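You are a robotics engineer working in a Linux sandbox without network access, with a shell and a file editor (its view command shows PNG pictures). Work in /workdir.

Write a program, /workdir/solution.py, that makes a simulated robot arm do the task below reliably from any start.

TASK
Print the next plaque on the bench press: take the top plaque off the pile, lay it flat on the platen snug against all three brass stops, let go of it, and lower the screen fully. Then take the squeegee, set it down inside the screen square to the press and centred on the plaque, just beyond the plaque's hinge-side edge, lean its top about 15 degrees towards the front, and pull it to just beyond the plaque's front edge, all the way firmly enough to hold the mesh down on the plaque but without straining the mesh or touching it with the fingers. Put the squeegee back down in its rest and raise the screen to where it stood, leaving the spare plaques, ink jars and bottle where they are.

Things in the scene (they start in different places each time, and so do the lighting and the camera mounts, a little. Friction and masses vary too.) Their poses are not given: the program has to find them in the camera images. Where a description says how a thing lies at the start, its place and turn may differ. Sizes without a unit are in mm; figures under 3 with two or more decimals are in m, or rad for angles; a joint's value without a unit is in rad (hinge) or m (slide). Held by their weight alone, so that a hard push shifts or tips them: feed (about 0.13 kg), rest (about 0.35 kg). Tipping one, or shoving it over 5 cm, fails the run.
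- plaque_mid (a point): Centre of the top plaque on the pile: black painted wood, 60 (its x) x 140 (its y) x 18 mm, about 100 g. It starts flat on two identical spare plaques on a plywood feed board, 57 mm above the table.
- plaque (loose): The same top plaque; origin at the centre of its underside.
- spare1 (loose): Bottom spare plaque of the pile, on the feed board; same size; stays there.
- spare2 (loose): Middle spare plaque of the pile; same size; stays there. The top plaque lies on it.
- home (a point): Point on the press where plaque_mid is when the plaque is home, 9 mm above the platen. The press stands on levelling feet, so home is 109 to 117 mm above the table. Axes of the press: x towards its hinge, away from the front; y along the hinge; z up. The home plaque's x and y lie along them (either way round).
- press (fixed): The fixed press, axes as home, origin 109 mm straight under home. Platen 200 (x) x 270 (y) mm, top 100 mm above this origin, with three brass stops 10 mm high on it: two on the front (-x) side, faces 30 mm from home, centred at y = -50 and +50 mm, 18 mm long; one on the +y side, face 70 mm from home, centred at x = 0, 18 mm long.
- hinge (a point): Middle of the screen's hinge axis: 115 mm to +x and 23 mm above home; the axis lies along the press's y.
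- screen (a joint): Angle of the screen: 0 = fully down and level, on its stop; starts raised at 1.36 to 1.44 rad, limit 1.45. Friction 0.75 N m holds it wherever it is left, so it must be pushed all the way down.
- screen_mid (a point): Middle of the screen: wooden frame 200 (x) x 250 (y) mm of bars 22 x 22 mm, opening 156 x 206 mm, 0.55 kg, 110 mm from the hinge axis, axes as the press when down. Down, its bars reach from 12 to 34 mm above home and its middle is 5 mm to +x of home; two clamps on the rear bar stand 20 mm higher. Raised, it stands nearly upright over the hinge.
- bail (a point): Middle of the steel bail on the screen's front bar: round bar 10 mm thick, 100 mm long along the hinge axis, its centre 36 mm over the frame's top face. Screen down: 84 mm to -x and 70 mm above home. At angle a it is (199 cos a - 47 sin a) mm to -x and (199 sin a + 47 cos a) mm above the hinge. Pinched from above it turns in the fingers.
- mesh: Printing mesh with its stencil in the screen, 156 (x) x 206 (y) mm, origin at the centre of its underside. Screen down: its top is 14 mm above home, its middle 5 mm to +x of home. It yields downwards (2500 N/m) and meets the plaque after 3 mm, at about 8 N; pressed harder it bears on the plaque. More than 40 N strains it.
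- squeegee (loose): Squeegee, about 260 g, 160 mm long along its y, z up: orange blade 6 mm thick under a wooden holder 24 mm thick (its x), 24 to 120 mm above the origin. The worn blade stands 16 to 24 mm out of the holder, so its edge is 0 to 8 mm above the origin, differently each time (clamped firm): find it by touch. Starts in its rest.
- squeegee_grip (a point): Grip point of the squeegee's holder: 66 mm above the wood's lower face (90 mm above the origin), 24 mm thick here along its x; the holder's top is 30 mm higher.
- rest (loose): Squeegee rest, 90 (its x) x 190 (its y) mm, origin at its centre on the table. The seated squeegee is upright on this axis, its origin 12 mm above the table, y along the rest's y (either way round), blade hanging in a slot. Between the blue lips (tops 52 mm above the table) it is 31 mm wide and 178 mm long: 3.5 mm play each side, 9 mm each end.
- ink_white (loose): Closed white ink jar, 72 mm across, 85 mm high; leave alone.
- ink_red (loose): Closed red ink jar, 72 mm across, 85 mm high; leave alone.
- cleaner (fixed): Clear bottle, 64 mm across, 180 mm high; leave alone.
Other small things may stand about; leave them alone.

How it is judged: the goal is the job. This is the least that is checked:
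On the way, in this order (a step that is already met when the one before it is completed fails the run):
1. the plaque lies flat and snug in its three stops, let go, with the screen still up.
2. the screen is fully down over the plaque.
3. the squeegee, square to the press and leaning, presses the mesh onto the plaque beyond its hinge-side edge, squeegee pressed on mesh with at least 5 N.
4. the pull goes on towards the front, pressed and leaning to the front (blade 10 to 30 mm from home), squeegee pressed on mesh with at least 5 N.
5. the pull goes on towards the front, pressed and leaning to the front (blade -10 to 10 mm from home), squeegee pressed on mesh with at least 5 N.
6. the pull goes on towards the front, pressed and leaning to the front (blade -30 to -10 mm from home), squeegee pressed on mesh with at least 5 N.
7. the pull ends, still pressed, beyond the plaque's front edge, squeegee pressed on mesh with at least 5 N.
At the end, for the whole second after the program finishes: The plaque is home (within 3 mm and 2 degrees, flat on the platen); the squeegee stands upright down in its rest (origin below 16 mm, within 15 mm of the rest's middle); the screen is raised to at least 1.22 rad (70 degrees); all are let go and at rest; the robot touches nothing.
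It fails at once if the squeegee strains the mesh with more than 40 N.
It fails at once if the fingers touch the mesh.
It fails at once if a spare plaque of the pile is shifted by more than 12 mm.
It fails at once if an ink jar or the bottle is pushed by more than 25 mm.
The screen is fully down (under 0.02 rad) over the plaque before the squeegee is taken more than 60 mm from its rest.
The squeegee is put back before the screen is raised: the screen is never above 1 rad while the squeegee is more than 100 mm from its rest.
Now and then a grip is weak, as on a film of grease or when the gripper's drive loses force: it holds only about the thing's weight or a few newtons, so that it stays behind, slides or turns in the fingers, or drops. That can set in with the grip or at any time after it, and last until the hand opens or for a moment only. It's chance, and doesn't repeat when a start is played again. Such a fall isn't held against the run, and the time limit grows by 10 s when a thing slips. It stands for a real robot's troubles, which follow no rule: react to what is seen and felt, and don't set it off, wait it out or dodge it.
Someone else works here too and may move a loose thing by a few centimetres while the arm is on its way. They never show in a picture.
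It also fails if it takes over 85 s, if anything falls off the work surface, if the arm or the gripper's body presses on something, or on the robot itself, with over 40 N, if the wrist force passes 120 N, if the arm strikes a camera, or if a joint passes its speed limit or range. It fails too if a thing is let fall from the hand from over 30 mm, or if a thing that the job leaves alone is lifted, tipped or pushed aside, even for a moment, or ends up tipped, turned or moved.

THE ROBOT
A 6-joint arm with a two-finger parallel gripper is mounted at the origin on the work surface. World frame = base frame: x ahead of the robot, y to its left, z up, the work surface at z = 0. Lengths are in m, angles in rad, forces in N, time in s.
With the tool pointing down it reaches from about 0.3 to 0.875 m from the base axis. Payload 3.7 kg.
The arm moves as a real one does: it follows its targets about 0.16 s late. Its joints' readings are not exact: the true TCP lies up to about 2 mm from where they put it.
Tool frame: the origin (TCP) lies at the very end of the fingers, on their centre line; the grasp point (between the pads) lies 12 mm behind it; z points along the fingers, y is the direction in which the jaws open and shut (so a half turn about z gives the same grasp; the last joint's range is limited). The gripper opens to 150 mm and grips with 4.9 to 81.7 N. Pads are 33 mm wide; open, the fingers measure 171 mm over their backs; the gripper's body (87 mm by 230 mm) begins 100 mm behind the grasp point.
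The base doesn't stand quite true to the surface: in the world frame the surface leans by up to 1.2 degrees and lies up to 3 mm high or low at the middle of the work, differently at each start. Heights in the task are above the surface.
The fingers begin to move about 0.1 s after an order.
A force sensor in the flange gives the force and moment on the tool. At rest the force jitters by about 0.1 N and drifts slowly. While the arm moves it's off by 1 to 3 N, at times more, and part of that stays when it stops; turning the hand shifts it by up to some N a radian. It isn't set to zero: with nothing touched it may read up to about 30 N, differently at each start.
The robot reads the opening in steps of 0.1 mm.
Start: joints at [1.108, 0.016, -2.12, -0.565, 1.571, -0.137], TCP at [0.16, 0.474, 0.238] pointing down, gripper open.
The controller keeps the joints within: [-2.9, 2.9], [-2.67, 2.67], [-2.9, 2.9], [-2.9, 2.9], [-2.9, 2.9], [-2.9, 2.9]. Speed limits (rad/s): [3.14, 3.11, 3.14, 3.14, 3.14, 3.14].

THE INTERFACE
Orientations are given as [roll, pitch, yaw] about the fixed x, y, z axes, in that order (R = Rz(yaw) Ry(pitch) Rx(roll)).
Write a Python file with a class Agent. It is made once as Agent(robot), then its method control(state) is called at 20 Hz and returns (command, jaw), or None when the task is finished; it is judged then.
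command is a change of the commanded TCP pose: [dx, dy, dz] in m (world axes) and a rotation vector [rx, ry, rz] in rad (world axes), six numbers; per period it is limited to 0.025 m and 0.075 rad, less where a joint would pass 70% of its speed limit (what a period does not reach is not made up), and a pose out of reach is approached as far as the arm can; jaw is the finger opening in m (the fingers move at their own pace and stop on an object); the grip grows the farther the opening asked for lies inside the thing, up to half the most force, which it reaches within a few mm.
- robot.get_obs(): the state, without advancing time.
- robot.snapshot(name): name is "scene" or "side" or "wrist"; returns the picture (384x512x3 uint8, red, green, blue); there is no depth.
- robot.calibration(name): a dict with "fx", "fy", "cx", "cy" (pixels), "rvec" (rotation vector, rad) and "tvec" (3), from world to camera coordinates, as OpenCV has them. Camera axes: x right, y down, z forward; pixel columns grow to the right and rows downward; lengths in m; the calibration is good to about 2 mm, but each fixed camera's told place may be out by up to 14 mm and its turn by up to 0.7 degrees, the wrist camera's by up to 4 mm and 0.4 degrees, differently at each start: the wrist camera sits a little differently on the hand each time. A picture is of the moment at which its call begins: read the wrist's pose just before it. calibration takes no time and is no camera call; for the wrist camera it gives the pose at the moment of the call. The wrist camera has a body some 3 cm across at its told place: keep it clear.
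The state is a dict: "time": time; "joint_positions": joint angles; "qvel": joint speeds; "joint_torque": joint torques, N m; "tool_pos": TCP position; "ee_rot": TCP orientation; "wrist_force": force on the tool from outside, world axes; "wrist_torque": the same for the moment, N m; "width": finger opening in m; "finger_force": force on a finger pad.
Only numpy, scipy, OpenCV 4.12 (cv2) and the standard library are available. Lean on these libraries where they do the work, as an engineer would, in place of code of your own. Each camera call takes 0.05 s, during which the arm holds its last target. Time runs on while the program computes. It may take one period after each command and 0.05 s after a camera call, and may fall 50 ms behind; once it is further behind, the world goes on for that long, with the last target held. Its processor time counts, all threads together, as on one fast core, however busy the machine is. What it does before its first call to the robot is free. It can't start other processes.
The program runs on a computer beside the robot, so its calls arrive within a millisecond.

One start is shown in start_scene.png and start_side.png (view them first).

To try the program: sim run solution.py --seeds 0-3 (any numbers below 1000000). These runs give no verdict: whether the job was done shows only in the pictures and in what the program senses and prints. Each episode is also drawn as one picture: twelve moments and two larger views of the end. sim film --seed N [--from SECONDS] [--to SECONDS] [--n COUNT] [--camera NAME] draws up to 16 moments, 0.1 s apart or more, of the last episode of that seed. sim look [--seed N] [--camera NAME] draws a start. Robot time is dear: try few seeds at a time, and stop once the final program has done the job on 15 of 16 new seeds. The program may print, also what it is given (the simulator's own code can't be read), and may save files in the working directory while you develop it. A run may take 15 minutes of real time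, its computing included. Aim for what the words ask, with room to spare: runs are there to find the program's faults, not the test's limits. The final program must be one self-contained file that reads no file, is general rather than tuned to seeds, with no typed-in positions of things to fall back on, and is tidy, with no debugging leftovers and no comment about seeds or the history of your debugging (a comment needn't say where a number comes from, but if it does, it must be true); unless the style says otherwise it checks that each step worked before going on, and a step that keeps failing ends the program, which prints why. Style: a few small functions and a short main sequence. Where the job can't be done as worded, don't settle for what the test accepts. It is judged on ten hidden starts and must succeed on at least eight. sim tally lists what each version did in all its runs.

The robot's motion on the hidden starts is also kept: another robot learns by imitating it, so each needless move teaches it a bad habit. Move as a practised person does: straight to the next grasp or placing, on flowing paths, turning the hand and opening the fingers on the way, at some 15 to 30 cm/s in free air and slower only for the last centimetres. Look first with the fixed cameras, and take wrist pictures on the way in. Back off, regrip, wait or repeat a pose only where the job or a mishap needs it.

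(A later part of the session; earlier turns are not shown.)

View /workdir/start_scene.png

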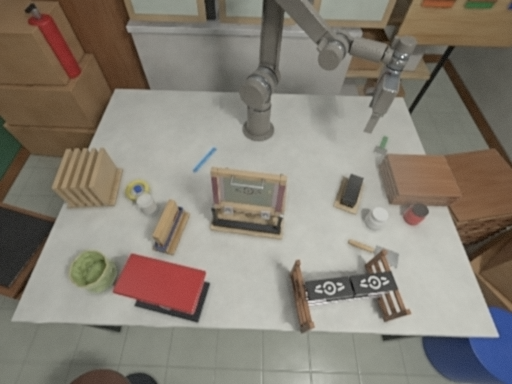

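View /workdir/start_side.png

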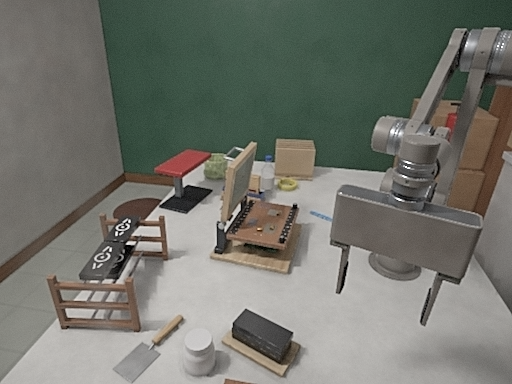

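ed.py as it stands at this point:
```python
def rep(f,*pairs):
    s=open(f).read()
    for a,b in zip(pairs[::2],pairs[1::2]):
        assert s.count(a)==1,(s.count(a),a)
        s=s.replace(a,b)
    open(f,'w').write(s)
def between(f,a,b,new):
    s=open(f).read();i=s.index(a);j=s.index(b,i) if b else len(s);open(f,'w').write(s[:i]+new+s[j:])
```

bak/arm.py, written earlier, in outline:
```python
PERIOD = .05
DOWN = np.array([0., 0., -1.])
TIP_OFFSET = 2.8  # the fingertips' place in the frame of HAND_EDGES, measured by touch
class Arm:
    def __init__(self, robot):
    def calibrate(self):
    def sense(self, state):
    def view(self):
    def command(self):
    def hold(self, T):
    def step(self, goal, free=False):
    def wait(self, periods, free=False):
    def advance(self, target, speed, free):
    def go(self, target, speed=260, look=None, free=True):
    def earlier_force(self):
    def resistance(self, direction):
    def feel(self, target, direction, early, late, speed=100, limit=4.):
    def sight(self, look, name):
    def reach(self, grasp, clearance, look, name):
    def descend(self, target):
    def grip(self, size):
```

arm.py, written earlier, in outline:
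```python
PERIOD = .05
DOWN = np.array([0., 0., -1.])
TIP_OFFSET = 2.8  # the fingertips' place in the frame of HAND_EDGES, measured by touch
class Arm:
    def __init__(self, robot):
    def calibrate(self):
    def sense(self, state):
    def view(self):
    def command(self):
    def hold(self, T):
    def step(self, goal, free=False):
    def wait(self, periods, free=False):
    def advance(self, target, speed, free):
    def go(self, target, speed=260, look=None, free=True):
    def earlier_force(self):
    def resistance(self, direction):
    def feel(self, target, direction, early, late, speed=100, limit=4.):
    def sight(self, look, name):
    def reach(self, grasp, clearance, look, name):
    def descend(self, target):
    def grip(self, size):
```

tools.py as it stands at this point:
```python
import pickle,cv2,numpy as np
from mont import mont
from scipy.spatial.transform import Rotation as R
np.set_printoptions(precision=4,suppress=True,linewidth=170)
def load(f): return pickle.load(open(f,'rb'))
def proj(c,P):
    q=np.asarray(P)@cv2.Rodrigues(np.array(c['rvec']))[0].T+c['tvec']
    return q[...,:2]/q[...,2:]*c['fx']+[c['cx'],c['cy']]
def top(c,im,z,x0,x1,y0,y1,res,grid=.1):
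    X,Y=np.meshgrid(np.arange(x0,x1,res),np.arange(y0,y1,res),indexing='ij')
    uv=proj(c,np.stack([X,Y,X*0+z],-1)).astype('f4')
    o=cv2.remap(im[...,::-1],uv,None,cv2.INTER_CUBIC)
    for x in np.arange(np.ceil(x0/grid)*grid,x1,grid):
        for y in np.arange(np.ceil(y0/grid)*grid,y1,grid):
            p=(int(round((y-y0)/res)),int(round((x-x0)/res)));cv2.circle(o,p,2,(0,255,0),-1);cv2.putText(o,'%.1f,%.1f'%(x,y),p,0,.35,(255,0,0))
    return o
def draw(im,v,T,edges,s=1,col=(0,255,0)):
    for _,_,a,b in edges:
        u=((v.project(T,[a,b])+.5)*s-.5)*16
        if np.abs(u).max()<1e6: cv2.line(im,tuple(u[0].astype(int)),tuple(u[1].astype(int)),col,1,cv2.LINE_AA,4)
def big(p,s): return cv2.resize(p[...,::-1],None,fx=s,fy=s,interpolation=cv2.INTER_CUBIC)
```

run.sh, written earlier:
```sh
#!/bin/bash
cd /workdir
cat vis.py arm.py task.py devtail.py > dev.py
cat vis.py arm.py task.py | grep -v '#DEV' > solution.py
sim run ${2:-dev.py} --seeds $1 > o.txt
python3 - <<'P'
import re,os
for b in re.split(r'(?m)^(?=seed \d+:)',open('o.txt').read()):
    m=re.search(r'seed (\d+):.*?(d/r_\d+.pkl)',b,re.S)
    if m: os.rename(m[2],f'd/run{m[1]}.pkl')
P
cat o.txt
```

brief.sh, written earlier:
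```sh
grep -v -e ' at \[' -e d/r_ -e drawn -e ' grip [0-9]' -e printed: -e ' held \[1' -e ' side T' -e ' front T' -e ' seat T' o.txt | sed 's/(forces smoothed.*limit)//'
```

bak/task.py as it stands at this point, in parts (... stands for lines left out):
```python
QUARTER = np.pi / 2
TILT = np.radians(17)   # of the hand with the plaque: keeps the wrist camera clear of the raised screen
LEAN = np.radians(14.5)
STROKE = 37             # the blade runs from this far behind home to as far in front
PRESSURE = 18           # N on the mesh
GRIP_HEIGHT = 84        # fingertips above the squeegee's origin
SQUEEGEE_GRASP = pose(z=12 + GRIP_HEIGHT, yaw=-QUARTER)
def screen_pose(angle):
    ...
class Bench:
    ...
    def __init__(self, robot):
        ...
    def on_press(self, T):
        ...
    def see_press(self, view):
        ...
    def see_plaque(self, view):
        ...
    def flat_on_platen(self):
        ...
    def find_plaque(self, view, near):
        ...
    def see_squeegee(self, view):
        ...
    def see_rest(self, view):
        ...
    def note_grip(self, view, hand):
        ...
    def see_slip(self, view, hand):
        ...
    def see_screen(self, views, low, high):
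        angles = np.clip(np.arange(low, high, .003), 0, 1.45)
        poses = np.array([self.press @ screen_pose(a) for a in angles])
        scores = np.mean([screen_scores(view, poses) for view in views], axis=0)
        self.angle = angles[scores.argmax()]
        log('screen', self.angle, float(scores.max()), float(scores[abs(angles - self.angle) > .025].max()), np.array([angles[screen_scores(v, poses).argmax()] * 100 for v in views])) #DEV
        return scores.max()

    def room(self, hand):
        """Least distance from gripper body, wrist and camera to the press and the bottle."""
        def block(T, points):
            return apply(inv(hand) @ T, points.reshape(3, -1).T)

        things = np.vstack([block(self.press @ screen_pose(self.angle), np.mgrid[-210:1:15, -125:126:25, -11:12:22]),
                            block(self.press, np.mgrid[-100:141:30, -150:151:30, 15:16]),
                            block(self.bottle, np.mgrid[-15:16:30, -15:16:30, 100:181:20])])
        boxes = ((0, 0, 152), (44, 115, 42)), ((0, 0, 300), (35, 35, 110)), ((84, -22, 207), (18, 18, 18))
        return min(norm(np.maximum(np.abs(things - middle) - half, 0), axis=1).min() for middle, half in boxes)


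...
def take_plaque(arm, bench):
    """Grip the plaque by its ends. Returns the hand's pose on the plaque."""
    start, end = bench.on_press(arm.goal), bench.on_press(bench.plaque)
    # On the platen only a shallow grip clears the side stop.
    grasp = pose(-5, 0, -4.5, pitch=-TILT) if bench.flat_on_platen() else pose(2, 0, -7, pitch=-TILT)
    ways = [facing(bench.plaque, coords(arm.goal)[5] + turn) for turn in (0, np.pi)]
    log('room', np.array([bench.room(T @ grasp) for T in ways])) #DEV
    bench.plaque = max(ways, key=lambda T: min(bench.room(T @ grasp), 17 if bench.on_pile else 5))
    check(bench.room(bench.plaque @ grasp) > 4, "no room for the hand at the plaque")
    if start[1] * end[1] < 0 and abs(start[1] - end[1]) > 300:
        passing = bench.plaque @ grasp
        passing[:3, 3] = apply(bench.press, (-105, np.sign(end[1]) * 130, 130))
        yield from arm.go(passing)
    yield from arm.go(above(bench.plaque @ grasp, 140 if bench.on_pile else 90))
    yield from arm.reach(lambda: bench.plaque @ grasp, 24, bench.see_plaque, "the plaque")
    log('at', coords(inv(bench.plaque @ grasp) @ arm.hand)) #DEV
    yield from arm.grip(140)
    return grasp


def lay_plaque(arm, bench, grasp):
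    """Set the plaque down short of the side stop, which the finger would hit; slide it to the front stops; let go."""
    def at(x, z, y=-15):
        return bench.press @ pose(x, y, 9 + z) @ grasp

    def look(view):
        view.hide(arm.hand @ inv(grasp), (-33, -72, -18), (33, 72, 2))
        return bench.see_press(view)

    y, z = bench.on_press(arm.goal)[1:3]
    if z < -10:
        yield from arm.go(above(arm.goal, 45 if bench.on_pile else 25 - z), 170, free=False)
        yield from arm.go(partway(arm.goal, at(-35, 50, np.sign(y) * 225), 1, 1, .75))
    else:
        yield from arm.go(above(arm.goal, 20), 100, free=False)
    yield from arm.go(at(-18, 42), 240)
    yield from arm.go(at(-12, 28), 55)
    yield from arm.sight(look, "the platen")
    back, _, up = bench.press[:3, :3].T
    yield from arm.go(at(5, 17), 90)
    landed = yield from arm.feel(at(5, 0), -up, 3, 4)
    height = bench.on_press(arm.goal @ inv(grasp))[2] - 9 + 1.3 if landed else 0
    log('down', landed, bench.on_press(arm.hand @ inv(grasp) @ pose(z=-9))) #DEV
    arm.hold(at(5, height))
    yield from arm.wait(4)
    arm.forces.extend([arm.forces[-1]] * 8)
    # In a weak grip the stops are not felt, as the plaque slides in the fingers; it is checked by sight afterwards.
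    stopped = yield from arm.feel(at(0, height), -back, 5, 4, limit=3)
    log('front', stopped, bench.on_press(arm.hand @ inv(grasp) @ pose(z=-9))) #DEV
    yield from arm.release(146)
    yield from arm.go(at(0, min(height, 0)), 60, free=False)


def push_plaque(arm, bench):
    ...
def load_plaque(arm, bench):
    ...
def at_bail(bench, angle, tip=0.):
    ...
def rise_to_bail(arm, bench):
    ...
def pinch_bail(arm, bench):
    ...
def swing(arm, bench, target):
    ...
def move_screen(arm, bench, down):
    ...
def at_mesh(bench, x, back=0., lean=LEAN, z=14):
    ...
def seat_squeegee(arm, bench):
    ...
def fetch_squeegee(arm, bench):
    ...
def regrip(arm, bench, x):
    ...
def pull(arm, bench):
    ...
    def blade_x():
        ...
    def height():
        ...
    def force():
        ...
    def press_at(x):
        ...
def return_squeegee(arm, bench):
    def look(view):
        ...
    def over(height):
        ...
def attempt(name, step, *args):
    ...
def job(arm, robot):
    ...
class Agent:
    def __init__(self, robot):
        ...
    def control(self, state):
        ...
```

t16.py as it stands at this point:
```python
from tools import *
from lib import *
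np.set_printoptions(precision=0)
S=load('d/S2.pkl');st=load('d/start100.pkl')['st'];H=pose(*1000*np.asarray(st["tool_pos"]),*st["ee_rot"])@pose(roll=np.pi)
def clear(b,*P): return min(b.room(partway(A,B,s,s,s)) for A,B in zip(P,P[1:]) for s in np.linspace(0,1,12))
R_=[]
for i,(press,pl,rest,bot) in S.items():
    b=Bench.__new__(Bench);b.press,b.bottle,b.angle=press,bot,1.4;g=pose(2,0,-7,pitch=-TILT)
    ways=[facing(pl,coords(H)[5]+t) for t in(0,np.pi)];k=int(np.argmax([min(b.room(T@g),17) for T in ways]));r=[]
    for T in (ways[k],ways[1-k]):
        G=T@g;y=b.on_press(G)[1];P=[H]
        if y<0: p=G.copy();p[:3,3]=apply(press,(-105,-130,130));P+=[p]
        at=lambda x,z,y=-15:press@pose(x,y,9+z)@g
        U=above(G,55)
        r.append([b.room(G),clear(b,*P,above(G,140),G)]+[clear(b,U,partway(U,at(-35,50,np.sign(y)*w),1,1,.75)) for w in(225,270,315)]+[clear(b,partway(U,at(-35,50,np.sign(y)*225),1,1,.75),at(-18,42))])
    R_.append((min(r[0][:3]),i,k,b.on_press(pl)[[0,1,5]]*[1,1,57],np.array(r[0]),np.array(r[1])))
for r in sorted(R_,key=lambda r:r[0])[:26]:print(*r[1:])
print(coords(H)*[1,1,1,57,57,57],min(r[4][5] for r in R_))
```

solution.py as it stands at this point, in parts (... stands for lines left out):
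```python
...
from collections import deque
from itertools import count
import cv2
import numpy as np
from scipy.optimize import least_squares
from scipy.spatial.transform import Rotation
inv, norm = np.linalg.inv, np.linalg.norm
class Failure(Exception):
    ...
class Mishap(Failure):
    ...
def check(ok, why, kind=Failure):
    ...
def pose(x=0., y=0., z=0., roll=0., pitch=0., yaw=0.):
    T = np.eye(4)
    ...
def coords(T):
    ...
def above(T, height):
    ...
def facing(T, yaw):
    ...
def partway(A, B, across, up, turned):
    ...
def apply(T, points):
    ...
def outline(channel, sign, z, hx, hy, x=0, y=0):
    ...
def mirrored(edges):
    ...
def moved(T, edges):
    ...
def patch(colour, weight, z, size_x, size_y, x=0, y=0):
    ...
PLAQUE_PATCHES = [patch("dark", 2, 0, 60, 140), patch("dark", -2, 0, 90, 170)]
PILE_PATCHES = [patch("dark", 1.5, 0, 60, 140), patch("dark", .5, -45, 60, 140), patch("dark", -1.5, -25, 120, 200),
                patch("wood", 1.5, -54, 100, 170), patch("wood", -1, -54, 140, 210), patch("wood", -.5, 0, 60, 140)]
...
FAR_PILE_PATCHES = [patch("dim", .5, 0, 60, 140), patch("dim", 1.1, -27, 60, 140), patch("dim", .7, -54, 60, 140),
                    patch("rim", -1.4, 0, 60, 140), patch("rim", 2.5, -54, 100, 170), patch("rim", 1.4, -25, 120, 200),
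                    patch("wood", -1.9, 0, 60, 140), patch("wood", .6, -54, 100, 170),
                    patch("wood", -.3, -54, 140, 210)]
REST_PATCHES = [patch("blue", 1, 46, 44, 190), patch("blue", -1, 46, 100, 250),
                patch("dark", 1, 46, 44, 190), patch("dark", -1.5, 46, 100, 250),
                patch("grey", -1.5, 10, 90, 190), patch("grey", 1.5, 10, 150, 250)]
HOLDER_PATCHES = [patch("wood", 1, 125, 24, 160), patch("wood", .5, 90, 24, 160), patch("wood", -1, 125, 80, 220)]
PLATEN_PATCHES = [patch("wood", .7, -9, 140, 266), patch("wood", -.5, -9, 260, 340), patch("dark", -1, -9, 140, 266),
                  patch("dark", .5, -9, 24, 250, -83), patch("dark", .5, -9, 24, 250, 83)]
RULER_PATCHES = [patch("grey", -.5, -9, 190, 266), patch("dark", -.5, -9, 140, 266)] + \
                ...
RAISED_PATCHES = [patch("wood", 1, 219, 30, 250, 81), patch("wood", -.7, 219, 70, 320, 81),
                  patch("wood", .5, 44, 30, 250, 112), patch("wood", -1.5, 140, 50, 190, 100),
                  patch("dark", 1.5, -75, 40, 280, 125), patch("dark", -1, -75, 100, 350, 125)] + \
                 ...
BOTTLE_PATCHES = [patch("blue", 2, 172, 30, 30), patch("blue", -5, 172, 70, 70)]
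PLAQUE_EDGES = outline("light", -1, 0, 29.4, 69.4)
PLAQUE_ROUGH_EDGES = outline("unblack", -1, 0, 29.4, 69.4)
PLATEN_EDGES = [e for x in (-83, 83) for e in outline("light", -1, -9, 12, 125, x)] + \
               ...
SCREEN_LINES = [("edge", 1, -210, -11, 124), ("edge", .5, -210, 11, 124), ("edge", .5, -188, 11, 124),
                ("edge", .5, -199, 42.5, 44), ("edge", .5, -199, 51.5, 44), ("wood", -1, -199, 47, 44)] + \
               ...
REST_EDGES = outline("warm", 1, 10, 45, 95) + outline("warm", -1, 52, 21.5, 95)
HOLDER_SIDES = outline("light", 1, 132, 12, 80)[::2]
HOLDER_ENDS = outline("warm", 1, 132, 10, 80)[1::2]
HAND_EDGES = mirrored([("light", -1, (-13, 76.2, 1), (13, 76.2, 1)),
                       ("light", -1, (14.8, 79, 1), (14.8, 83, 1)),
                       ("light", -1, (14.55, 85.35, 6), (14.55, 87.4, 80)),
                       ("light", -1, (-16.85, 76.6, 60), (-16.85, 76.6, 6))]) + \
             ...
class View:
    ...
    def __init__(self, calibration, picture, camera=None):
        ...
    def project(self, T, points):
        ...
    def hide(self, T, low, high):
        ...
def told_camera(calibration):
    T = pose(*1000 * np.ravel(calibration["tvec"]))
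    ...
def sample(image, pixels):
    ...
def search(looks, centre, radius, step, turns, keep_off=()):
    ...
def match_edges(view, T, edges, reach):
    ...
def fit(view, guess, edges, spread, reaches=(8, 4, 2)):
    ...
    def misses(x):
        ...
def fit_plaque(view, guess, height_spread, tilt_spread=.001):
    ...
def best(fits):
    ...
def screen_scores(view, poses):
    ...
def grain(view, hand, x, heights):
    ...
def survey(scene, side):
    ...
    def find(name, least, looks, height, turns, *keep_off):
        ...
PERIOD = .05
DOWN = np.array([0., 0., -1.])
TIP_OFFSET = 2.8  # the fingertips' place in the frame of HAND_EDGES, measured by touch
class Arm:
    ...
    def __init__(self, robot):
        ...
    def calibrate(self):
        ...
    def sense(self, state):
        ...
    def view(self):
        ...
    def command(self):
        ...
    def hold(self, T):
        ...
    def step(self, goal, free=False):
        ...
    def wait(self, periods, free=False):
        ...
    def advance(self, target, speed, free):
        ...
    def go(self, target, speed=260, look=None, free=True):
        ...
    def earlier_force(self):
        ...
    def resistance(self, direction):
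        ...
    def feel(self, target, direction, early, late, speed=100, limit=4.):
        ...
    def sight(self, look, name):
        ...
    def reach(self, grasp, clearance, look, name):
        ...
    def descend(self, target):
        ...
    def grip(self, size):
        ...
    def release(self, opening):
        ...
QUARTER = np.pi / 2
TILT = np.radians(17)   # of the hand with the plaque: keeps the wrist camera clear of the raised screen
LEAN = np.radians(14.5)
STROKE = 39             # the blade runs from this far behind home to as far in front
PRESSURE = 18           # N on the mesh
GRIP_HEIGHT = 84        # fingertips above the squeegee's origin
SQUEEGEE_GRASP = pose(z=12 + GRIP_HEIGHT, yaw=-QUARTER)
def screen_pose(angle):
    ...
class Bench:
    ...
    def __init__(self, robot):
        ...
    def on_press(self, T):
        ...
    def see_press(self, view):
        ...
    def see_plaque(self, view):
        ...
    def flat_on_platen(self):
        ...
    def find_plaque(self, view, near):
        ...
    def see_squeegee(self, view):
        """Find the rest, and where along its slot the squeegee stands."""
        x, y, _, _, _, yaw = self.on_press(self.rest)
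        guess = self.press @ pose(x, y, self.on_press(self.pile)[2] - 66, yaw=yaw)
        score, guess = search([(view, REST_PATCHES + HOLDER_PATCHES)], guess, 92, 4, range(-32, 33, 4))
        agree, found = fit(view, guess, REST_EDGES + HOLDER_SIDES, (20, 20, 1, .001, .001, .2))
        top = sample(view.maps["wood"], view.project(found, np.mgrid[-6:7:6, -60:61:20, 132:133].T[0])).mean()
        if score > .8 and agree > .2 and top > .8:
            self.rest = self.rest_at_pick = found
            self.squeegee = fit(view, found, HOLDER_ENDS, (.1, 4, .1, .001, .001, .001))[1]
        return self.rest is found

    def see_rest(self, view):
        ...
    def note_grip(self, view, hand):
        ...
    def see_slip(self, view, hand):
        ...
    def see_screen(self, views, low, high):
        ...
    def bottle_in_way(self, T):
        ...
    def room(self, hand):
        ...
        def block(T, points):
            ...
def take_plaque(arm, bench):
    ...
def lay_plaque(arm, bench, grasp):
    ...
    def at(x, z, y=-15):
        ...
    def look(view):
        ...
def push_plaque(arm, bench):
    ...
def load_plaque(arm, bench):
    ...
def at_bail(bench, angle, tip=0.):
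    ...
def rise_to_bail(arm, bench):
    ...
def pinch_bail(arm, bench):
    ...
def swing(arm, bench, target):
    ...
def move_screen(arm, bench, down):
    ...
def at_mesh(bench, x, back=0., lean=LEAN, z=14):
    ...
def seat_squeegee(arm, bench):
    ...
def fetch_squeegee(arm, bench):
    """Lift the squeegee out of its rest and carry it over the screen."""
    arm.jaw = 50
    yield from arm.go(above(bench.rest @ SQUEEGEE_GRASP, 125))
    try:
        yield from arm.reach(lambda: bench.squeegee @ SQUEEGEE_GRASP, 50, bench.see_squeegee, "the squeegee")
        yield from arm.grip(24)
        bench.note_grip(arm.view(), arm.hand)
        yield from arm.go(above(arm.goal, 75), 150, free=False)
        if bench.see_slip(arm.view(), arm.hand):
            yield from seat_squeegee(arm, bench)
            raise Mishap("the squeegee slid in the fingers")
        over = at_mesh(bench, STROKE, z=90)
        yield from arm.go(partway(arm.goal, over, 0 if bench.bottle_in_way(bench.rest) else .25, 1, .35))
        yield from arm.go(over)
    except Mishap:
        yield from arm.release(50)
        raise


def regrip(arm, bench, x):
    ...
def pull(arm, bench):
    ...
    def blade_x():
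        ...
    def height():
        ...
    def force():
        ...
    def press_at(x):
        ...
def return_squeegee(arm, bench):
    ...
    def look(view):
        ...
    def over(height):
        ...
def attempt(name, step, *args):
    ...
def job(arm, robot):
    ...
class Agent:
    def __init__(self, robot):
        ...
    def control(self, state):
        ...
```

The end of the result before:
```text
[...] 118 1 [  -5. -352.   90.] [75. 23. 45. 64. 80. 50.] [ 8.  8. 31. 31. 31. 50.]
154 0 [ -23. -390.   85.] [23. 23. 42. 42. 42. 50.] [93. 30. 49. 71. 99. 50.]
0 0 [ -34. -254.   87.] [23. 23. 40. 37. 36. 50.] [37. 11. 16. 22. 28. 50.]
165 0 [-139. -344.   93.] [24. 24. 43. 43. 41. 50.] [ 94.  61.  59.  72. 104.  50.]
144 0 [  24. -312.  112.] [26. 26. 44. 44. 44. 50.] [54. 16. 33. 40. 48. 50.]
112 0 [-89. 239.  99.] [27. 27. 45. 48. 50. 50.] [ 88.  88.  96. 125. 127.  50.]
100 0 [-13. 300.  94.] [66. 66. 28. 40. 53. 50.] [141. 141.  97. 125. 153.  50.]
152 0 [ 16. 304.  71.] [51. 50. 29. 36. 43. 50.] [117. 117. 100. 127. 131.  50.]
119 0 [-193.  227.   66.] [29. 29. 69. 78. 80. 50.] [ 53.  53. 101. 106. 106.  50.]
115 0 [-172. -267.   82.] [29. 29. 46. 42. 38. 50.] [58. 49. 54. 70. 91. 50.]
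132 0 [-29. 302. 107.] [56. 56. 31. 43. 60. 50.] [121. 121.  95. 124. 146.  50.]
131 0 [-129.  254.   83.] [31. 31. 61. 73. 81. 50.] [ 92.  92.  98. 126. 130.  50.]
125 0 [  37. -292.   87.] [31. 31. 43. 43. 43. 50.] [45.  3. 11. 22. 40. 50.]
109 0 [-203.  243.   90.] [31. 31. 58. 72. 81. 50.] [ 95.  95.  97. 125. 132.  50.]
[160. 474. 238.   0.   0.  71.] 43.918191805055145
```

```bash
cd /workdir; python3 - <<'E'
from ed import *
between('task.py','    def room(self, hand):','    yield from arm.reach(lambda: bench.plaque','''    def room(self, path):
        """Least distance from gripper body, wrist and camera to the press and the bottle along a path of the hand."""
        def block(T, points):
            return apply(T, points.reshape(3, -1).T)

        things = np.vstack([block(self.press @ screen_pose(self.angle), np.mgrid[-210:1:15, -125:126:25, -11:12:22]),
                            block(self.press, np.mgrid[-100:141:30, -150:151:30, 15:16]),
                            block(self.bottle, np.mgrid[-15:16:30, -15:16:30, 100:181:20])])
        things = np.vstack([apply(inv(partway(A, B, share, share, share)), things)
                            for A, B in zip(path, path[1:]) for share in np.arange(1, 9) / 8])
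        boxes = ((0, 0, 152), (44, 115, 42)), ((0, 0, 300), (35, 35, 110)), ((84, -22, 207), (18, 18, 18))
        return min(norm(np.maximum(np.abs(things - middle) - half, 0), axis=1).min() for middle, half in boxes)


# ---------------------------------------------------------------- the plaque

def way_in(bench, start, hand):
    """Waypoints to above the hand's pose on the plaque, round the front of the raised screen."""
    y_start, y_end = bench.on_press(start)[1], bench.on_press(hand)[1]
    passing, over = hand.copy(), above(hand, 140 if bench.on_pile else 90)
    passing[:3, 3] = apply(bench.press, (-105, np.sign(y_end) * 185, 130))
    return [passing, over] if y_start * y_end < 0 and abs(y_start - y_end) > 300 else [over]


def way_out(bench, hand):
    """Waypoints from the hand's pose on the plaque up to where the way to the platen is free."""
    y, z = bench.on_press(hand)[1:3]
    if z > -10:
        return [above(hand, 20)]
    lift = 105 - z if bench.bottle_in_way(hand) else 55 if bench.on_pile else 25 - z
    beside = bench.press @ pose(-33, np.sign(y) * 225, max(52, z + lift), pitch=-TILT)
    return [above(hand, lift), partway(hand, beside, 1, 1, .75)]


def take_plaque(arm, bench):
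    """Grip the plaque by its ends, the way round that needs less turning unless that is tight.
    Returns the hand's pose on the plaque."""
    def room(hand):
        return bench.room([arm.goal, *way_in(bench, arm.goal, hand), hand, *way_out(bench, hand)])

    # On the platen only a shallow grip clears the side stop.
    grasp = pose(-5, 0, -4.5, pitch=-TILT) if bench.flat_on_platen() else pose(2, 0, -7, pitch=-TILT)
    ways = [facing(bench.plaque, coords(arm.goal)[5] + turn) for turn in (0, np.pi)]
    gap, bench.plaque = best((min(room(T @ grasp), 40 if bench.on_pile else 5), T) for T in ways)
    log('room', gap, bench.plaque is ways[1]) #DEV
    check(gap > 4, "no room for the hand at the plaque")
    for waypoint in way_in(bench, arm.goal, bench.plaque @ grasp):
        yield from arm.go(waypoint)
''')
between('task.py','    y, z = bench.on_press(arm.goal)[1:3]','    yield from arm.go(at(-12, 28), 55)','''    lifted, *onwards = way_out(bench, arm.goal)
    yield from arm.go(lifted, 170 if onwards else 100, free=False)
    for waypoint in *onwards, at(-18, 42):
        yield from arm.go(waypoint, 245)
''')
E
cat vis.py arm.py task.py | grep -v '#DEV' > lib.py; cat > t16.py <<'E'
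from tools import *
from lib import *
import time
np.set_printoptions(precision=0)
S=load('d/S2.pkl');st=load('d/start100.pkl')['st'];H=pose(*1000*np.asarray(st["tool_pos"]),*st["ee_rot"])@pose(roll=np.pi)
R_=[];t=time.time()
for i,(press,pl,rest,bot) in S.items():
    b=Bench.__new__(Bench);b.press,b.bottle,b.angle,b.on_pile=press,bot,1.4,True;g=pose(2,0,-7,pitch=-TILT)
    W=[facing(pl,coords(H)[5]+t)@g for t in(0,np.pi)]
    r=np.array([b.room([H,*way_in(b,H,G),G,*way_out(b,G)]) for G in W]);k=int(np.minimum(r,40).argmax())
    c=coords(W[k]);P=[H,*way_in(b,H,W[k])]
    rad=min(norm(apply(partway(A,B,s,s,s),[0,0,330])[:2]) for A,B in zip(P,P[1:]) for s in np.linspace(0,1,15))
    R_.append((r[k],i,k,b.on_press(pl)[[0,1,5]]*[1,1,57],r,'j6 %.1f'%(np.arctan2(c[1],c[0])-.2-c[5]),int(rad),b.bottle_in_way(pl),b.bottle_in_way(rest),b.on_press(rest)[[0,1,5]]*[1,1,57]))
print((time.time()-t)/len(S))
for r in sorted(R_,key=lambda r:r[0])[:12]:print(*r[1:])
print('flipped')
for r in R_:
    if r[2]: print(*r[1:])
print('radius',sorted((r[6],r[1],r[2]) for r in R_)[:12]);print([r[1] for r in R_ if r[7] or r[8]])
b.on_pile=False;h=press@pose(z=9)@pose(-5,0,-4.5,pitch=-TILT);s=press@pose(-10,0,120,pitch=-TILT);print(b.room([s,*way_in(b,s,h),h,*way_out(b,h)]))
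E
python3 t16.py
```

```text
0.022197536393707872
0 0 [ -34. -254.   87.] [23. 19.] j6 -2.2 270 False False [-227.  406.   81.]
133 1 [ -11. -266.  125.] [22. 24.] j6 0.2 270 False False [-125.  258.   94.]
144 1 [  24. -312.  112.] [26. 26.] j6 0.6 295 False False [-157.  249.   97.]
125 0 [  37. -292.   87.] [31.  9.] j6 -2.3 234 False False [  5. 284. 103.]
117 0 [  72. -242.  108.] [34.  0.] j6 -2.4 272 False False [-111.  338.   86.]
4 1 [ -72. -393.   62.] [20. 36.] j6 1.3 308 False False [-122.  348.   96.]
2 0 [  10. -304.   81.] [37. 21.] j6 -2.0 287 False False [-62. 315.  87.]
118 1 [  -5. -352.   90.] [ 8. 40.] j6 0.7 241 False False [-89. 397. 106.]
11 0 [-34. 291.  70.] [ 41. 100.] j6 -0.6 462 False False [  99. -397.  101.]
104 0 [-92. 262.  87.] [41. 97.] j6 -1.0 443 False False [  36. -284.   99.]
172 0 [-100.  283.  123.] [42. 93.] j6 -1.6 414 False False [  81. -330.   92.]
129 0 [ -71. -241.   61.] [43. 24.] j6 -2.0 303 False False [ 14. 422.  96.]
flipped
4 1 [ -72. -393.   62.] [20. 36.] j6 1.3 308 False False [-122.  348.   96.]
8 1 [-12. 248.  95.] [ 2. 92.] j6 1.7 460 False False [ -98. -321.   78.]
14 1 [ 13. 244.  91.] [ 0. 92.] j6 1.7 461 False False [ -60. -245.   69.]
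21 1 [-76. 266.  79.] [33. 97.] j6 2.2 473 False False [-174. -280.  103.]
100 1 [-13. 300.  94.] [29. 97.] j6 2.0 473 False False [ 140. -256.   94.]
102 1 [-106. -363.   77.] [17. 45.] j6 0.9 286 False False [-60. 404.  88.]
105 1 [-111. -430.   73.] [16. 44.] j6 0.9 303 False False [-66. 268. 100.]
106 1 [-46. 220.  86.] [ 6. 71.] j6 2.0 454 False False [-128. -268.   75.]
108 1 [ -40. -321.  123.] [16. 53.] j6 0.2 257 False False [ -8. 250.  96.]
109 1 [-203.  243.   90.] [31. 95.] j6 2.1 452 False False [  -1. -234.   94.]
111 1 [ 45. 266.  93.] [ 0. 92.] j6 1.8 467 False False [ -58. -258.   90.]
112 1 [-89. 239.  99.] [27. 88.] j6 1.9 474 False False [ -44. -340.  112.]
115 1 [-172. -267.   82.] [29. 49.] j6 0.7 300 False False [-115.  369.   73.]
118 1 [  -5. -352.   90.] [ 8. 40.] j6 0.7 241 False False [-89. 397. 106.]
119 1 [-193.  227.   66.] [29. 53.] j6 2.5 442 False False [  33. -397.  108.]
128 1 [  6. 288. 115.] [ 8. 92.] j6 1.6 487 False False [  80. -328.   88.]
131 1 [-129.  254.   83.] [31. 92.] j6 2.2 447 False False [  44. -370.  106.]
132 1 [-29. 302. 107.] [32. 95.] j6 1.6 452 False False [  45. -310.   96.]
133 1 [ -11. -266.  125.] [22. 24.] j6 0.2 270 False False [-125.  258.   94.]
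144 1 [  24. -312.  112.] [26. 26.] j6 0.6 295 False False [-157.  249.   97.]
147 1 [159. 271.  84.] [ 0. 68.] j6 1.8 476 False False [  66. -377.   67.]
151 1 [ 78. 300.  73.] [ 6. 97.] j6 1.9 458 False False [-140. -255.  100.]
152 1 [ 16. 304.  71.] [ 32. 100.] j6 2.1 439 False False [ 142. -307.   96.]
154 1 [ -23. -390.   85.] [23. 45.] j6 0.9 280 False False [ -3. 259. 112.]
159 1 [ -81. -358.   85.] [ 6. 51.] j6 0.8 269 False False [ 22. 240.  83.]
161 1 [-141. -310.   66.] [15. 44.] j6 1.2 297 False False [-128.  231.   99.]
165 1 [-139. -344.   93.] [24. 59.] j6 0.5 299 False False [-58. 327. 100.]
168 1 [-159. -255.   74.] [ 8. 45.] j6 0.8 296 False False [-65. 360.  91.]
170 1 [-146.  283.   71.] [37. 98.] j6 2.2 445 False False [ -81. -331.   95.]
175 1 [-13. 237.  79.] [ 0. 74.] j6 2.1 447 False False [  31. -336.  110.]
radius [(234, 125, 0), (241, 118, 1), (246, 156, 0), (255, 171, 0), (256, 113, 0), (257, 108, 1), (260, 146, 0), (266, 143, 0), (268, 123, 0), (269, 159, 1), (270, 0, 0), (270, 23, 0)]
[121]
31.186311580626707
```

```bash
cd /workdir; cat > t17.py <<'E'
from tools import *
from lib import *
np.set_printoptions(precision=0)
S=load('d/S2.pkl');R_=[]
pts=np.vstack([np.mgrid[-3:4:6,-80:81:20,0:1].reshape(3,-1).T,np.mgrid[-12:13:24,-80:81:20,24:25].reshape(3,-1).T])
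boxes=[((5,0,-30),(100,135,64)),((-84,0,40),(5,55,35)),((118,0,-30),(22,160,72)),((95,0,30),(20,80,24))]
def gap(b,P):
    C=[]
    for A,B in zip(P,P[1:]):
        w=coords(B)-coords(A);n=int(np.ceil(max(norm(w[:3])/260,norm(w[3:])/1.15)/.05));C+=[coords(A)+w*s for s in np.arange(1,n+1)/n]
    C=[np.mean(C[max(0,i-5):i+1],0) for i in range(len(C))]
    q=np.vstack([apply(inv(b.press)@pose(*c)@inv(SQUEEGEE_GRASP)@pose(z=12),pts) for c in C])
    return min(norm(np.maximum(abs(q-m)-h,0),axis=1).min() for m,h in boxes)
for i,(press,pl,rest,bot) in S.items():
    b=Bench.__new__(Bench);b.press=press;b.turn=QUARTER*np.sign(b.on_press(rest)[1]);b.squeegee_grasp=SQUEEGEE_GRASP
    G=facing(rest,QUARTER)@SQUEEGEE_GRASP;o=at_mesh(b,STROKE,z=90);U=above(G,75);e=at_mesh(b,-10,z=90)
    r=np.array([gap(b,[G,U,partway(U,o,.25,1,.35),o]),gap(b,[e,partway(e,above(G,80),.8,0,.7),above(G,80),G])])
    R_.append((r.min(),i,b.on_press(rest)[[0,1,5]]*[1,1,57],r))
for r in sorted(R_,key=lambda r:r[0])[:10]:print(*r[1:])
E
python3 t17.py; ./run.sh 147,119,117,144 >/dev/null; sh brief.sh | grep -v -e ' 0.00 [ps]' -e ' rest [0-9]'; awk 'length>120' solution.py
```

```text
12 [-33. 203.  97.] [1. 9.]
135 [-104. -208.   71.] [9. 9.]
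173 [-117.  249.  106.] [9. 9.]
14 [ -60. -245.   69.] [23.  9.]
162 [-102. -221.   93.] [9. 9.]
106 [-128. -268.   75.] [9. 9.]
133 [-125.  258.   94.] [9. 9.]
25 [-77. 275. 106.] [21.  9.]
105 [-66. 268. 100.] [21.  9.]
111 [ -58. -258.   90.] [20.  9.]
seed 147: ran (39.75 s, 0.2 s of it while the program computed)
  peaks : {'wrist_N': 42.14, 'joint_speed': 0.48}
    0.00 room 40 True
    3.25 plaque 0.950 [596.58 270.47  63.23  -0.     0.   -95.15]
    3.55 plaque 0.950 [596.6  270.12  63.47  -0.     0.   -95.21]
    3.80 plaque 0.990 [596.44 269.85  63.41  -0.     0.   -95.3 ]
    7.50 press 0.891 [453.61   9.18 110.59  -0.09  -0.29   1.3 ]
    8.75 down True [  6.16 -14.98  -0.87   0.01  -0.     0.06]
    9.70 front [  0.13 -14.34  -0.76   0.07  -0.03   0.07]
    11.10 side [  0.55   2.9    4.86   3.67 -16.92   0.76] 146.020
    12.00 press 0.903 [453.62   9.12 110.52   0.03  -0.17   1.33]
    12.00 plaque 0.730 [454.     9.15 119.52   0.03  -0.17   1.38]
    12.00 HOME [0.41 0.02 9.   0.   0.   0.05]
    Plaque home within 0.4 mm and 0.0 degrees.
    13.50 screen 1.364 3.419 1.707 [136.4 136.4]
    17.55 shut [-83.09   1.03  53.3    0.3    0.16 -89.99]
    20.00 squeegee 1.650 0.579 1.000 [ 517.   -395.31   -3.15   -0.24   -0.05   76.46] -3.012
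    20.40 squeegee 1.727 0.364 1.000 [ 516.97 -395.68   -3.23   -0.23   -0.04   76.69] -2.752
    22.30 held [0.99 1.  ] 0.500 0.000
    25.85 touch [ 0.09  0.16  1.71  0.45 -0.09 -0.03]
    Pulled from 41 to -39 mm at 14 to 21 N.
    27.55 PULL x 40.377 40.733 -38.828 F 14.225 21.427 dz -0.530
    30.30 held [0.99 1.  ] 0.000 0.000
    31.65 seat [ 0.33 -0.54 -0.24 -0.08 -0.08  0.02]
    32.45 squeegee 1.700 0.435 1.000 [ 517.03 -395.56   -3.41   -0.23   -0.04   76.52] -1.563
    38.40 screen 1.356 3.484 1.884 [135.6]
    Squeegee in its rest, screen back at 1.36 rad. Done.
seed 119: ran (41.23 s, 0.23 s of it while the program computed)
  peaks : {'wrist_N': 34.39, 'joint_speed': 0.53}
    0.00 room 40 True
    3.62 plaque 0.850 [ 384.31  272.04   62.81    0.      0.   -118.24]
    3.92 plaque 0.810 [ 384.28  272.25   62.87    0.      0.   -118.27]
    4.17 plaque 0.840 [ 384.35  271.99   63.03    0.01    0.   -118.36]
    8.07 press 0.834 [567.29  26.81 112.87   0.21  -0.34  -8.12]
    9.43 down True [  5.81 -15.06  -2.54   0.02  -0.11   0.13]
    10.38 front [ -0.15 -14.96  -2.43   0.05  -0.05   0.07]
    11.88 side [ -0.11   4.12   3.62   3.67 -16.96   0.82] 146.020
    12.78 press 0.833 [567.    27.44 114.37   0.38  -0.05  -8.21]
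    12.78 plaque 0.710 [567.13  27.15 123.37   0.38  -0.04  -8.23]
    12.78 HOME [ 0.18 -0.21  9.   -0.    0.   -0.02]
    Plaque home within 0.3 mm and 0.0 degrees.
    14.28 screen 1.436 3.340 1.520 [143.3 143.6]
    18.32 shut [-83.26   0.03  53.82   0.08   0.03 -90.04]
    20.82 squeegee 1.794 0.333 1.000 [ 559.03 -371.93   -5.42   -0.29   -0.23  104.76] 0.224
    21.23 squeegee 1.762 0.248 0.986 [ 558.86 -371.66   -6.68   -0.3    -0.28  105.14] 0.555
    27.12 touch [-0.5   0.48 -5.78  0.45  0.04 -0.  ]
    Pulled from 41 to -39 mm at 15 to 19 N.
    28.82 PULL x 40.672 40.963 -38.995 F 14.971 19.225 dz -0.017
    32.92 seat [ 0.33 -0.04 -0.32 -0.06 -0.02  0.03]
    33.73 squeegee 1.790 0.315 0.996 [ 558.74 -370.68   -5.35   -0.29   -0.22  104.8 ] 0.279
    39.88 screen 1.423 3.421 1.938 [142.3]
    Squeegee in its rest, screen back at 1.42 rad. Done.
seed 117: ran (40.56 s, 0.26 s of it while the program computed)
  peaks : {'wrist_N': 44.12, 'joint_speed': 0.57}
    0.00 room 33.907 False
    4.01 plaque 0.880 [ 521.76 -218.32   61.48   -0.      0.    102.89]
    4.31 plaque 0.890 [ 521.89 -218.19   59.88   -0.     -0.    102.72]
    4.56 plaque 0.870 [ 521.75 -218.04   59.81    0.     -0.    102.75]
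    8.26 press 0.896 [470.36  50.01 112.27   0.31   0.28  -3.08]
    9.66 down True [  6.62 -13.84  -3.02  -0.    -0.11  -0.05]
    10.81 front [ -2.46 -13.67  -2.98  -0.01   0.01  -0.02]
    12.21 side [  0.86   2.94   3.66   3.61 -17.01   0.65] 146.020
    13.11 press 0.928 [470.28  49.88 112.21   0.67   0.56  -3.04]
    13.11 plaque 0.690 [471.05  49.78 121.2    0.66   0.57  -3.42]
    13.11 HOME [ 0.68  0.05  9.    0.    0.   -0.38]
    Plaque home within 0.7 mm and 0.4 degrees.
    14.61 screen 1.430 3.290 2.275 [142.4 142.7]
    18.76 shut [-82.84   1.08  53.75  -0.34  -0.13  90.06]
    20.96 squeegee 1.667 0.507 1.000 [382.75 376.83  -0.42   0.45  -0.48  83.56] -3.397
    21.31 squeegee 1.735 0.368 1.000 [382.82 375.85  -0.17   0.44  -0.49  84.44] -5.787
    27.01 touch [ 0.27 -0.93 -7.86 -0.52 -0.05  0.03]
    Pulled from 41 to -39 mm at 15 to 18 N.
    28.71 PULL x 41.071 41.590 -38.654 F 14.724 18.379 dz -0.524
    32.56 seat [-0.08  0.7  -0.27  0.08 -0.09 -0.07]
    33.36 squeegee 1.664 0.500 1.000 [382.91 376.94  -0.25   0.45  -0.46  83.61] -0.386
    39.21 screen 1.420 3.046 1.946 [142.]
    Squeegee in its rest, screen back at 1.42 rad. Done.
seed 144: ran (38.83 s, 0.23 s of it while the program computed)
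  peaks : {'wrist_N': 29.81, 'joint_speed': 0.53}
    0.00 room 26.466 True
    4.17 plaque 0.978 [ 531.06 -325.64   62.76    0.      0.    -74.95]
    4.47 plaque 1.000 [ 530.92 -325.82   62.77    0.      0.    -74.79]
    4.72 plaque 1.000 [ 530.92 -325.8    62.05    0.     -0.    -74.83]
    7.97 press 0.908 [557.31 -12.33 109.81   0.37  -0.06  -9.26]
    9.18 down True [  6.02 -14.37  -1.48  -0.01  -0.12   0.07]
    10.07 front [ -0.03 -14.47  -1.43  -0.01   0.01   0.06]
    11.47 side [  0.14   3.26   5.18   3.66 -16.99   0.75] 146.020
    12.38 press 0.874 [557.32 -12.17 110.38   0.32   0.33  -9.26]
    12.38 plaque 0.760 [557.48 -12.56 119.38   0.32   0.33  -9.59]
    12.38 HOME [ 0.17 -0.31  9.    0.    0.   -0.33]
    Plaque home within 0.4 mm and 0.3 degrees.
    13.88 screen 1.385 3.137 1.685 [138.5 138.5]
    17.93 shut [-83.06   0.72  54.52  -0.3   -0.04  90.06]
    19.93 squeegee 1.640 0.591 1.000 [428.88 261.02  -0.22   0.07  -0.38  91.02] -0.087
    20.32 squeegee 1.746 0.450 1.000 [428.74 260.58  -0.7    0.07  -0.39  90.86] -0.842
    22.23 held [0.99 0.99] 0.000 0.000
    25.68 touch [ 0.37 -0.29 -0.75 -0.56 -0.06  0.01]
    Pulled from 41 to -39 mm at 15 to 19 N.
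    27.38 PULL x 40.824 40.912 -39.008 F 14.607 18.687 dz -0.169
    29.73 held [0.99 0.99] -0.500 -0.500
    31.07 seat [ 0.24  0.71 -0.16  0.05 -0.11 -0.05]
    31.88 squeegee 1.763 0.341 1.000 [428.83 260.49  -0.78   0.07  -0.39  91.22] 0.000
    37.48 screen 1.383 2.828 1.772 [138.3]
    Squeegee in its rest, screen back at 1.38 rad. Done.
4 run
```

```bash
cd /workdir; python3 - <<'E'
from ed import *
rep('task.py','score > .8 and agree > .2 and','score > 1 and agree > .12 and','above(arm.goal, 75), 150','above(arm.goal, 85), 150','else .25, 1, .35)','else .2, 1, .25)')
E
./run.sh 200-203 solution.py | grep -v -e printed -e drawn
```

```text
seed 200: ran (38.61 s, 0.16 s of it while the program computed)
  peaks (forces smoothed over 0.04 s; joint_speed as a share of its limit): {'wrist_N': 32.64, 'joint_speed': 0.53}
    Plaque home within 0.3 mm and 0.3 degrees.
    Pulled from 41 to -39 mm at 16 to 18 N.
    Squeegee in its rest, screen back at 1.36 rad. Done.
seed 201: ran (39.01 s, 0.16 s of it while the program computed)
  peaks (forces smoothed over 0.04 s; joint_speed as a share of its limit): {'wrist_N': 41.36, 'joint_speed': 0.56}
    Plaque home within 0.2 mm and 0.1 degrees.
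    Pulled from 41 to -39 mm at 15 to 19 N.
    Squeegee in its rest, screen back at 1.35 rad. Done.
seed 202: ran (40.37 s, 0.22 s of it while the program computed)
  peaks (forces smoothed over 0.04 s; joint_speed as a share of its limit): {'wrist_N': 33.19, 'joint_speed': 0.53}
    Plaque home within 0.5 mm and 0.1 degrees.
    Pulled from 39 to -39 mm at 15 to 21 N.
    Squeegee in its rest, screen back at 1.40 rad. Done.
seed 203: ran (37.84 s, 0.19 s of it while the program computed)
  peaks (forces smoothed over 0.04 s; joint_speed as a share of its limit): {'wrist_N': 40.57, 'joint_speed': 0.5}
    Plaque home within 0.1 mm and 0.2 degrees.
    Pulled from 41 to -39 mm at 15 to 19 N.
    Squeegee in its rest, screen back at 1.39 rad. Done.
4 run
```

```bash
cd /workdir; sim run solution.py --seeds 204-207 | grep -v printed; cp $(ls -t pics/*_202.png | head -1) m1.png
```

View /workdir/m1.png

```text
seed 204: ran (38.97 s, 0.22 s of it while the program computed)
  peaks (forces smoothed over 0.04 s; joint_speed as a share of its limit): {'wrist_N': 28.45, 'joint_speed': 0.49}
    Plaque home within 0.5 mm and 0.4 degrees.
    Pulled from 41 to -39 mm at 14 to 19 N.
    Squeegee in its rest, screen back at 1.41 rad. Done.
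seed 205: ran (40.28 s, 0.23 s of it while the program computed)
  peaks (forces smoothed over 0.04 s; joint_speed as a share of its limit): {'wrist_N': 31.94, 'joint_speed': 0.52}
    Plaque home within 0.2 mm and 0.2 degrees.
    Pulled from 41 to -39 mm at 16 to 19 N.
    Squeegee in its rest, screen back at 1.35 rad. Done.
seed 206: ran (40.58 s, 0.23 s of it while the program computed)
  peaks (forces smoothed over 0.04 s; joint_speed as a share of its limit): {'wrist_N': 28.4, 'joint_speed': 0.52}
    Plaque home within 1.2 mm and 0.5 degrees.
    Pulled from 41 to -39 mm at 14 to 19 N.
    Squeegee in its rest, screen back at 1.40 rad. Done.
seed 207: ran (39.48 s, 0.23 s of it while the program computed)
  peaks (forces smoothed over 0.04 s; joint_speed as a share of its limit): {'wrist_N': 33.1, 'joint_speed': 0.54}
    Plaque home within 0.4 mm and 0.4 degrees.
    Pulled from 41 to -39 mm at 15 to 18 N.
    Squeegee in its rest, screen back at 1.37 rad. Done.
seed 204 drawn, picture: /workdir/pics/film_180_204.png
seed 205 drawn, picture: /workdir/pics/film_180_205.png
seed 206 drawn, picture: /workdir/pics/film_180_206.png
seed 207 drawn, picture: /workdir/pics/film_180_207.png
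4 run
```

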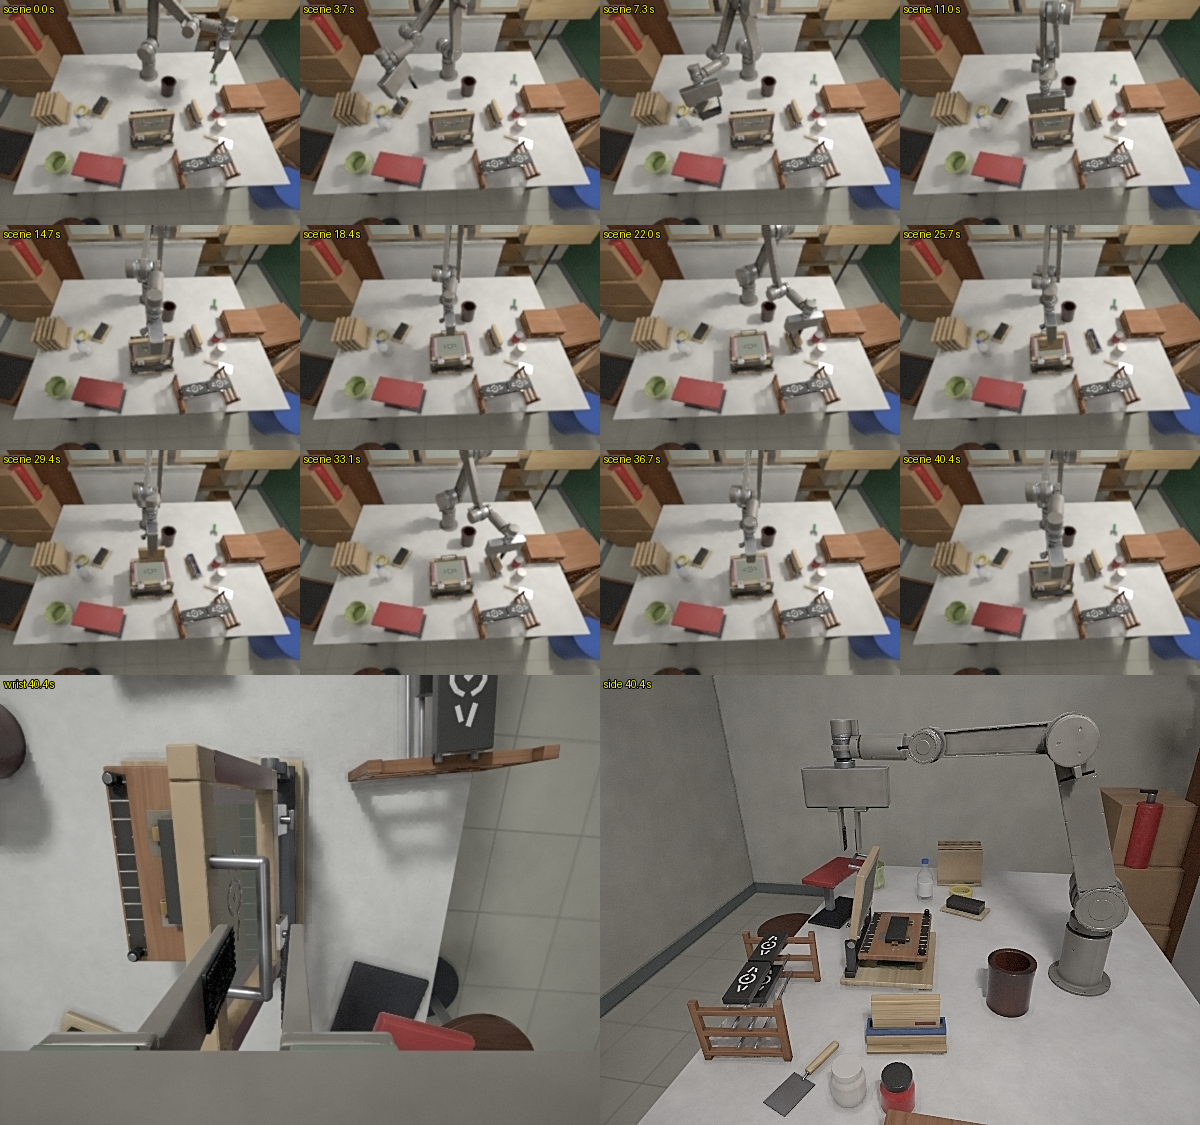

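```bash
cd /workdir; sim run solution.py --seeds 208-211 | grep -v -e printed -e drawn; sim run solution.py --seeds 212-215 | grep -v -e printed -e drawn; sim tally | tail -9
```

```text
seed 208: ran (13.33 s, 0.18 s of it while the program computed)
  peaks (forces smoothed over 0.04 s; joint_speed as a share of its limit): {'wrist_N': 31.74, 'joint_speed': 0.42}
    Stopped: loading the plaque: cannot see the plaque on the platen
seed 209: ran (44.9 s, 0.2 s of it while the program computed)
  peaks (forces smoothed over 0.04 s; joint_speed as a share of its limit): {'wrist_N': 32.67, 'joint_speed': 0.47}
    Plaque home within 0.6 mm and 0.4 degrees.
    fetching the squeegee: the grip was lost
    Pulled from 41 to -39 mm at 16 to 19 N.
    Squeegee in its rest, screen back at 1.43 rad. Done.
seed 210: ran (39.54 s, 0.19 s of it while the program computed)
  peaks (forces smoothed over 0.04 s; joint_speed as a share of its limit): {'wrist_N': 37.23, 'joint_speed': 0.56}
    Plaque home within 0.5 mm and 0.4 degrees.
    Pulled from 41 to -39 mm at 15 to 19 N.
    Squeegee in its rest, screen back at 1.38 rad. Done.
seed 211: ran (41.71 s, 0.21 s of it while the program computed)
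  peaks (forces smoothed over 0.04 s; joint_speed as a share of its limit): {'wrist_N': 44.42, 'joint_speed': 0.46}
    loading the plaque: the grip was lost
    Plaque home within 0.3 mm and 0.6 degrees.
    Pulled from 41 to -39 mm at 14 to 20 N.
    Squeegee in its rest, screen back at 1.41 rad. Done.
4 run
seed 212: ran (38.98 s, 0.17 s of it while the program computed)
  peaks (forces smoothed over 0.04 s; joint_speed as a share of its limit): {'wrist_N': 35.61, 'joint_speed': 0.54}
    Plaque home within 1.3 mm and 0.4 degrees.
    Pulled from 41 to -39 mm at 16 to 19 N.
    Squeegee in its rest, screen back at 1.43 rad. Done.
seed 213: ran (40.37 s, 0.22 s of it while the program computed)
  peaks (forces smoothed over 0.04 s; joint_speed as a share of its limit): {'wrist_N': 30.84, 'joint_speed': 0.53}
    Plaque home within 0.3 mm and 0.5 degrees.
    Pulled from 41 to -39 mm at 14 to 19 N.
    Squeegee in its rest, screen back at 1.38 rad. Done.
seed 214: ran (46.09 s, 0.19 s of it while the program computed)
  peaks (forces smoothed over 0.04 s; joint_speed as a share of its limit): {'wrist_N': 47.33, 'joint_speed': 0.56}
    loading the plaque: the plaque is not snug in its stops
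    Plaque home within 0.8 mm and 0.2 degrees.
    Pulled from 39 to -39 mm at 13 to 22 N.
    Squeegee in its rest, screen back at 1.42 rad. Done.
seed 215: ran (21.88 s, 0.18 s of it while the program computed)
  peaks (forces smoothed over 0.04 s; joint_speed as a share of its limit): {'wrist_N': 29.34, 'joint_speed': 0.51}
    Plaque home within 0.8 mm and 0.2 degrees.
    Stopped: fetching the squeegee: cannot see the squeegee
4 run
version 18, x2.py: 4 runs, on seeds 19-22; peak wrist force 98 N, highest fall 98 mm, largest shift of a thing to be left alone 9 mm
version 19, x2.py: 4 runs, on seeds 19-22; peak wrist force 26 N, highest fall 110 mm, largest shift of a thing to be left alone 0 mm
version 20, x3.py: 3 runs, on seeds 23-25; peak wrist force 45 N, highest fall 0 mm, largest shift of a thing to be left alone 0 mm
version 21, solution.py: 4 runs, on seeds 100-103; peak wrist force 84 N, highest fall 0 mm, largest shift of a thing to be left alone 0 mm
version 22, p4.py: 76 runs, on seeds 100-175; peak wrist force 0 N, highest fall 0 mm, largest shift of a thing to be left alone 0 mm
version 23, dev.py: 4 runs, on seeds 100-101,121,166; peak wrist force 135 N, highest fall 0 mm, largest shift of a thing to be left alone 0 mm
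version 24, dev.py: 4 runs, on seeds 106,108,121,147; peak wrist force 106 N, highest fall 0 mm, largest shift of a thing to be left alone 0 mm
version 25, dev.py: 4 runs, on seeds 117,119,144,147; peak wrist force 44 N, highest fall 0 mm, largest shift of a thing to be left alone 0 mm
version 26, solution.py as it stands: 16 runs, on seeds 200-215; peak wrist force 47 N, highest fall 0 mm, largest shift of a thing to be left alone 0 mm
```

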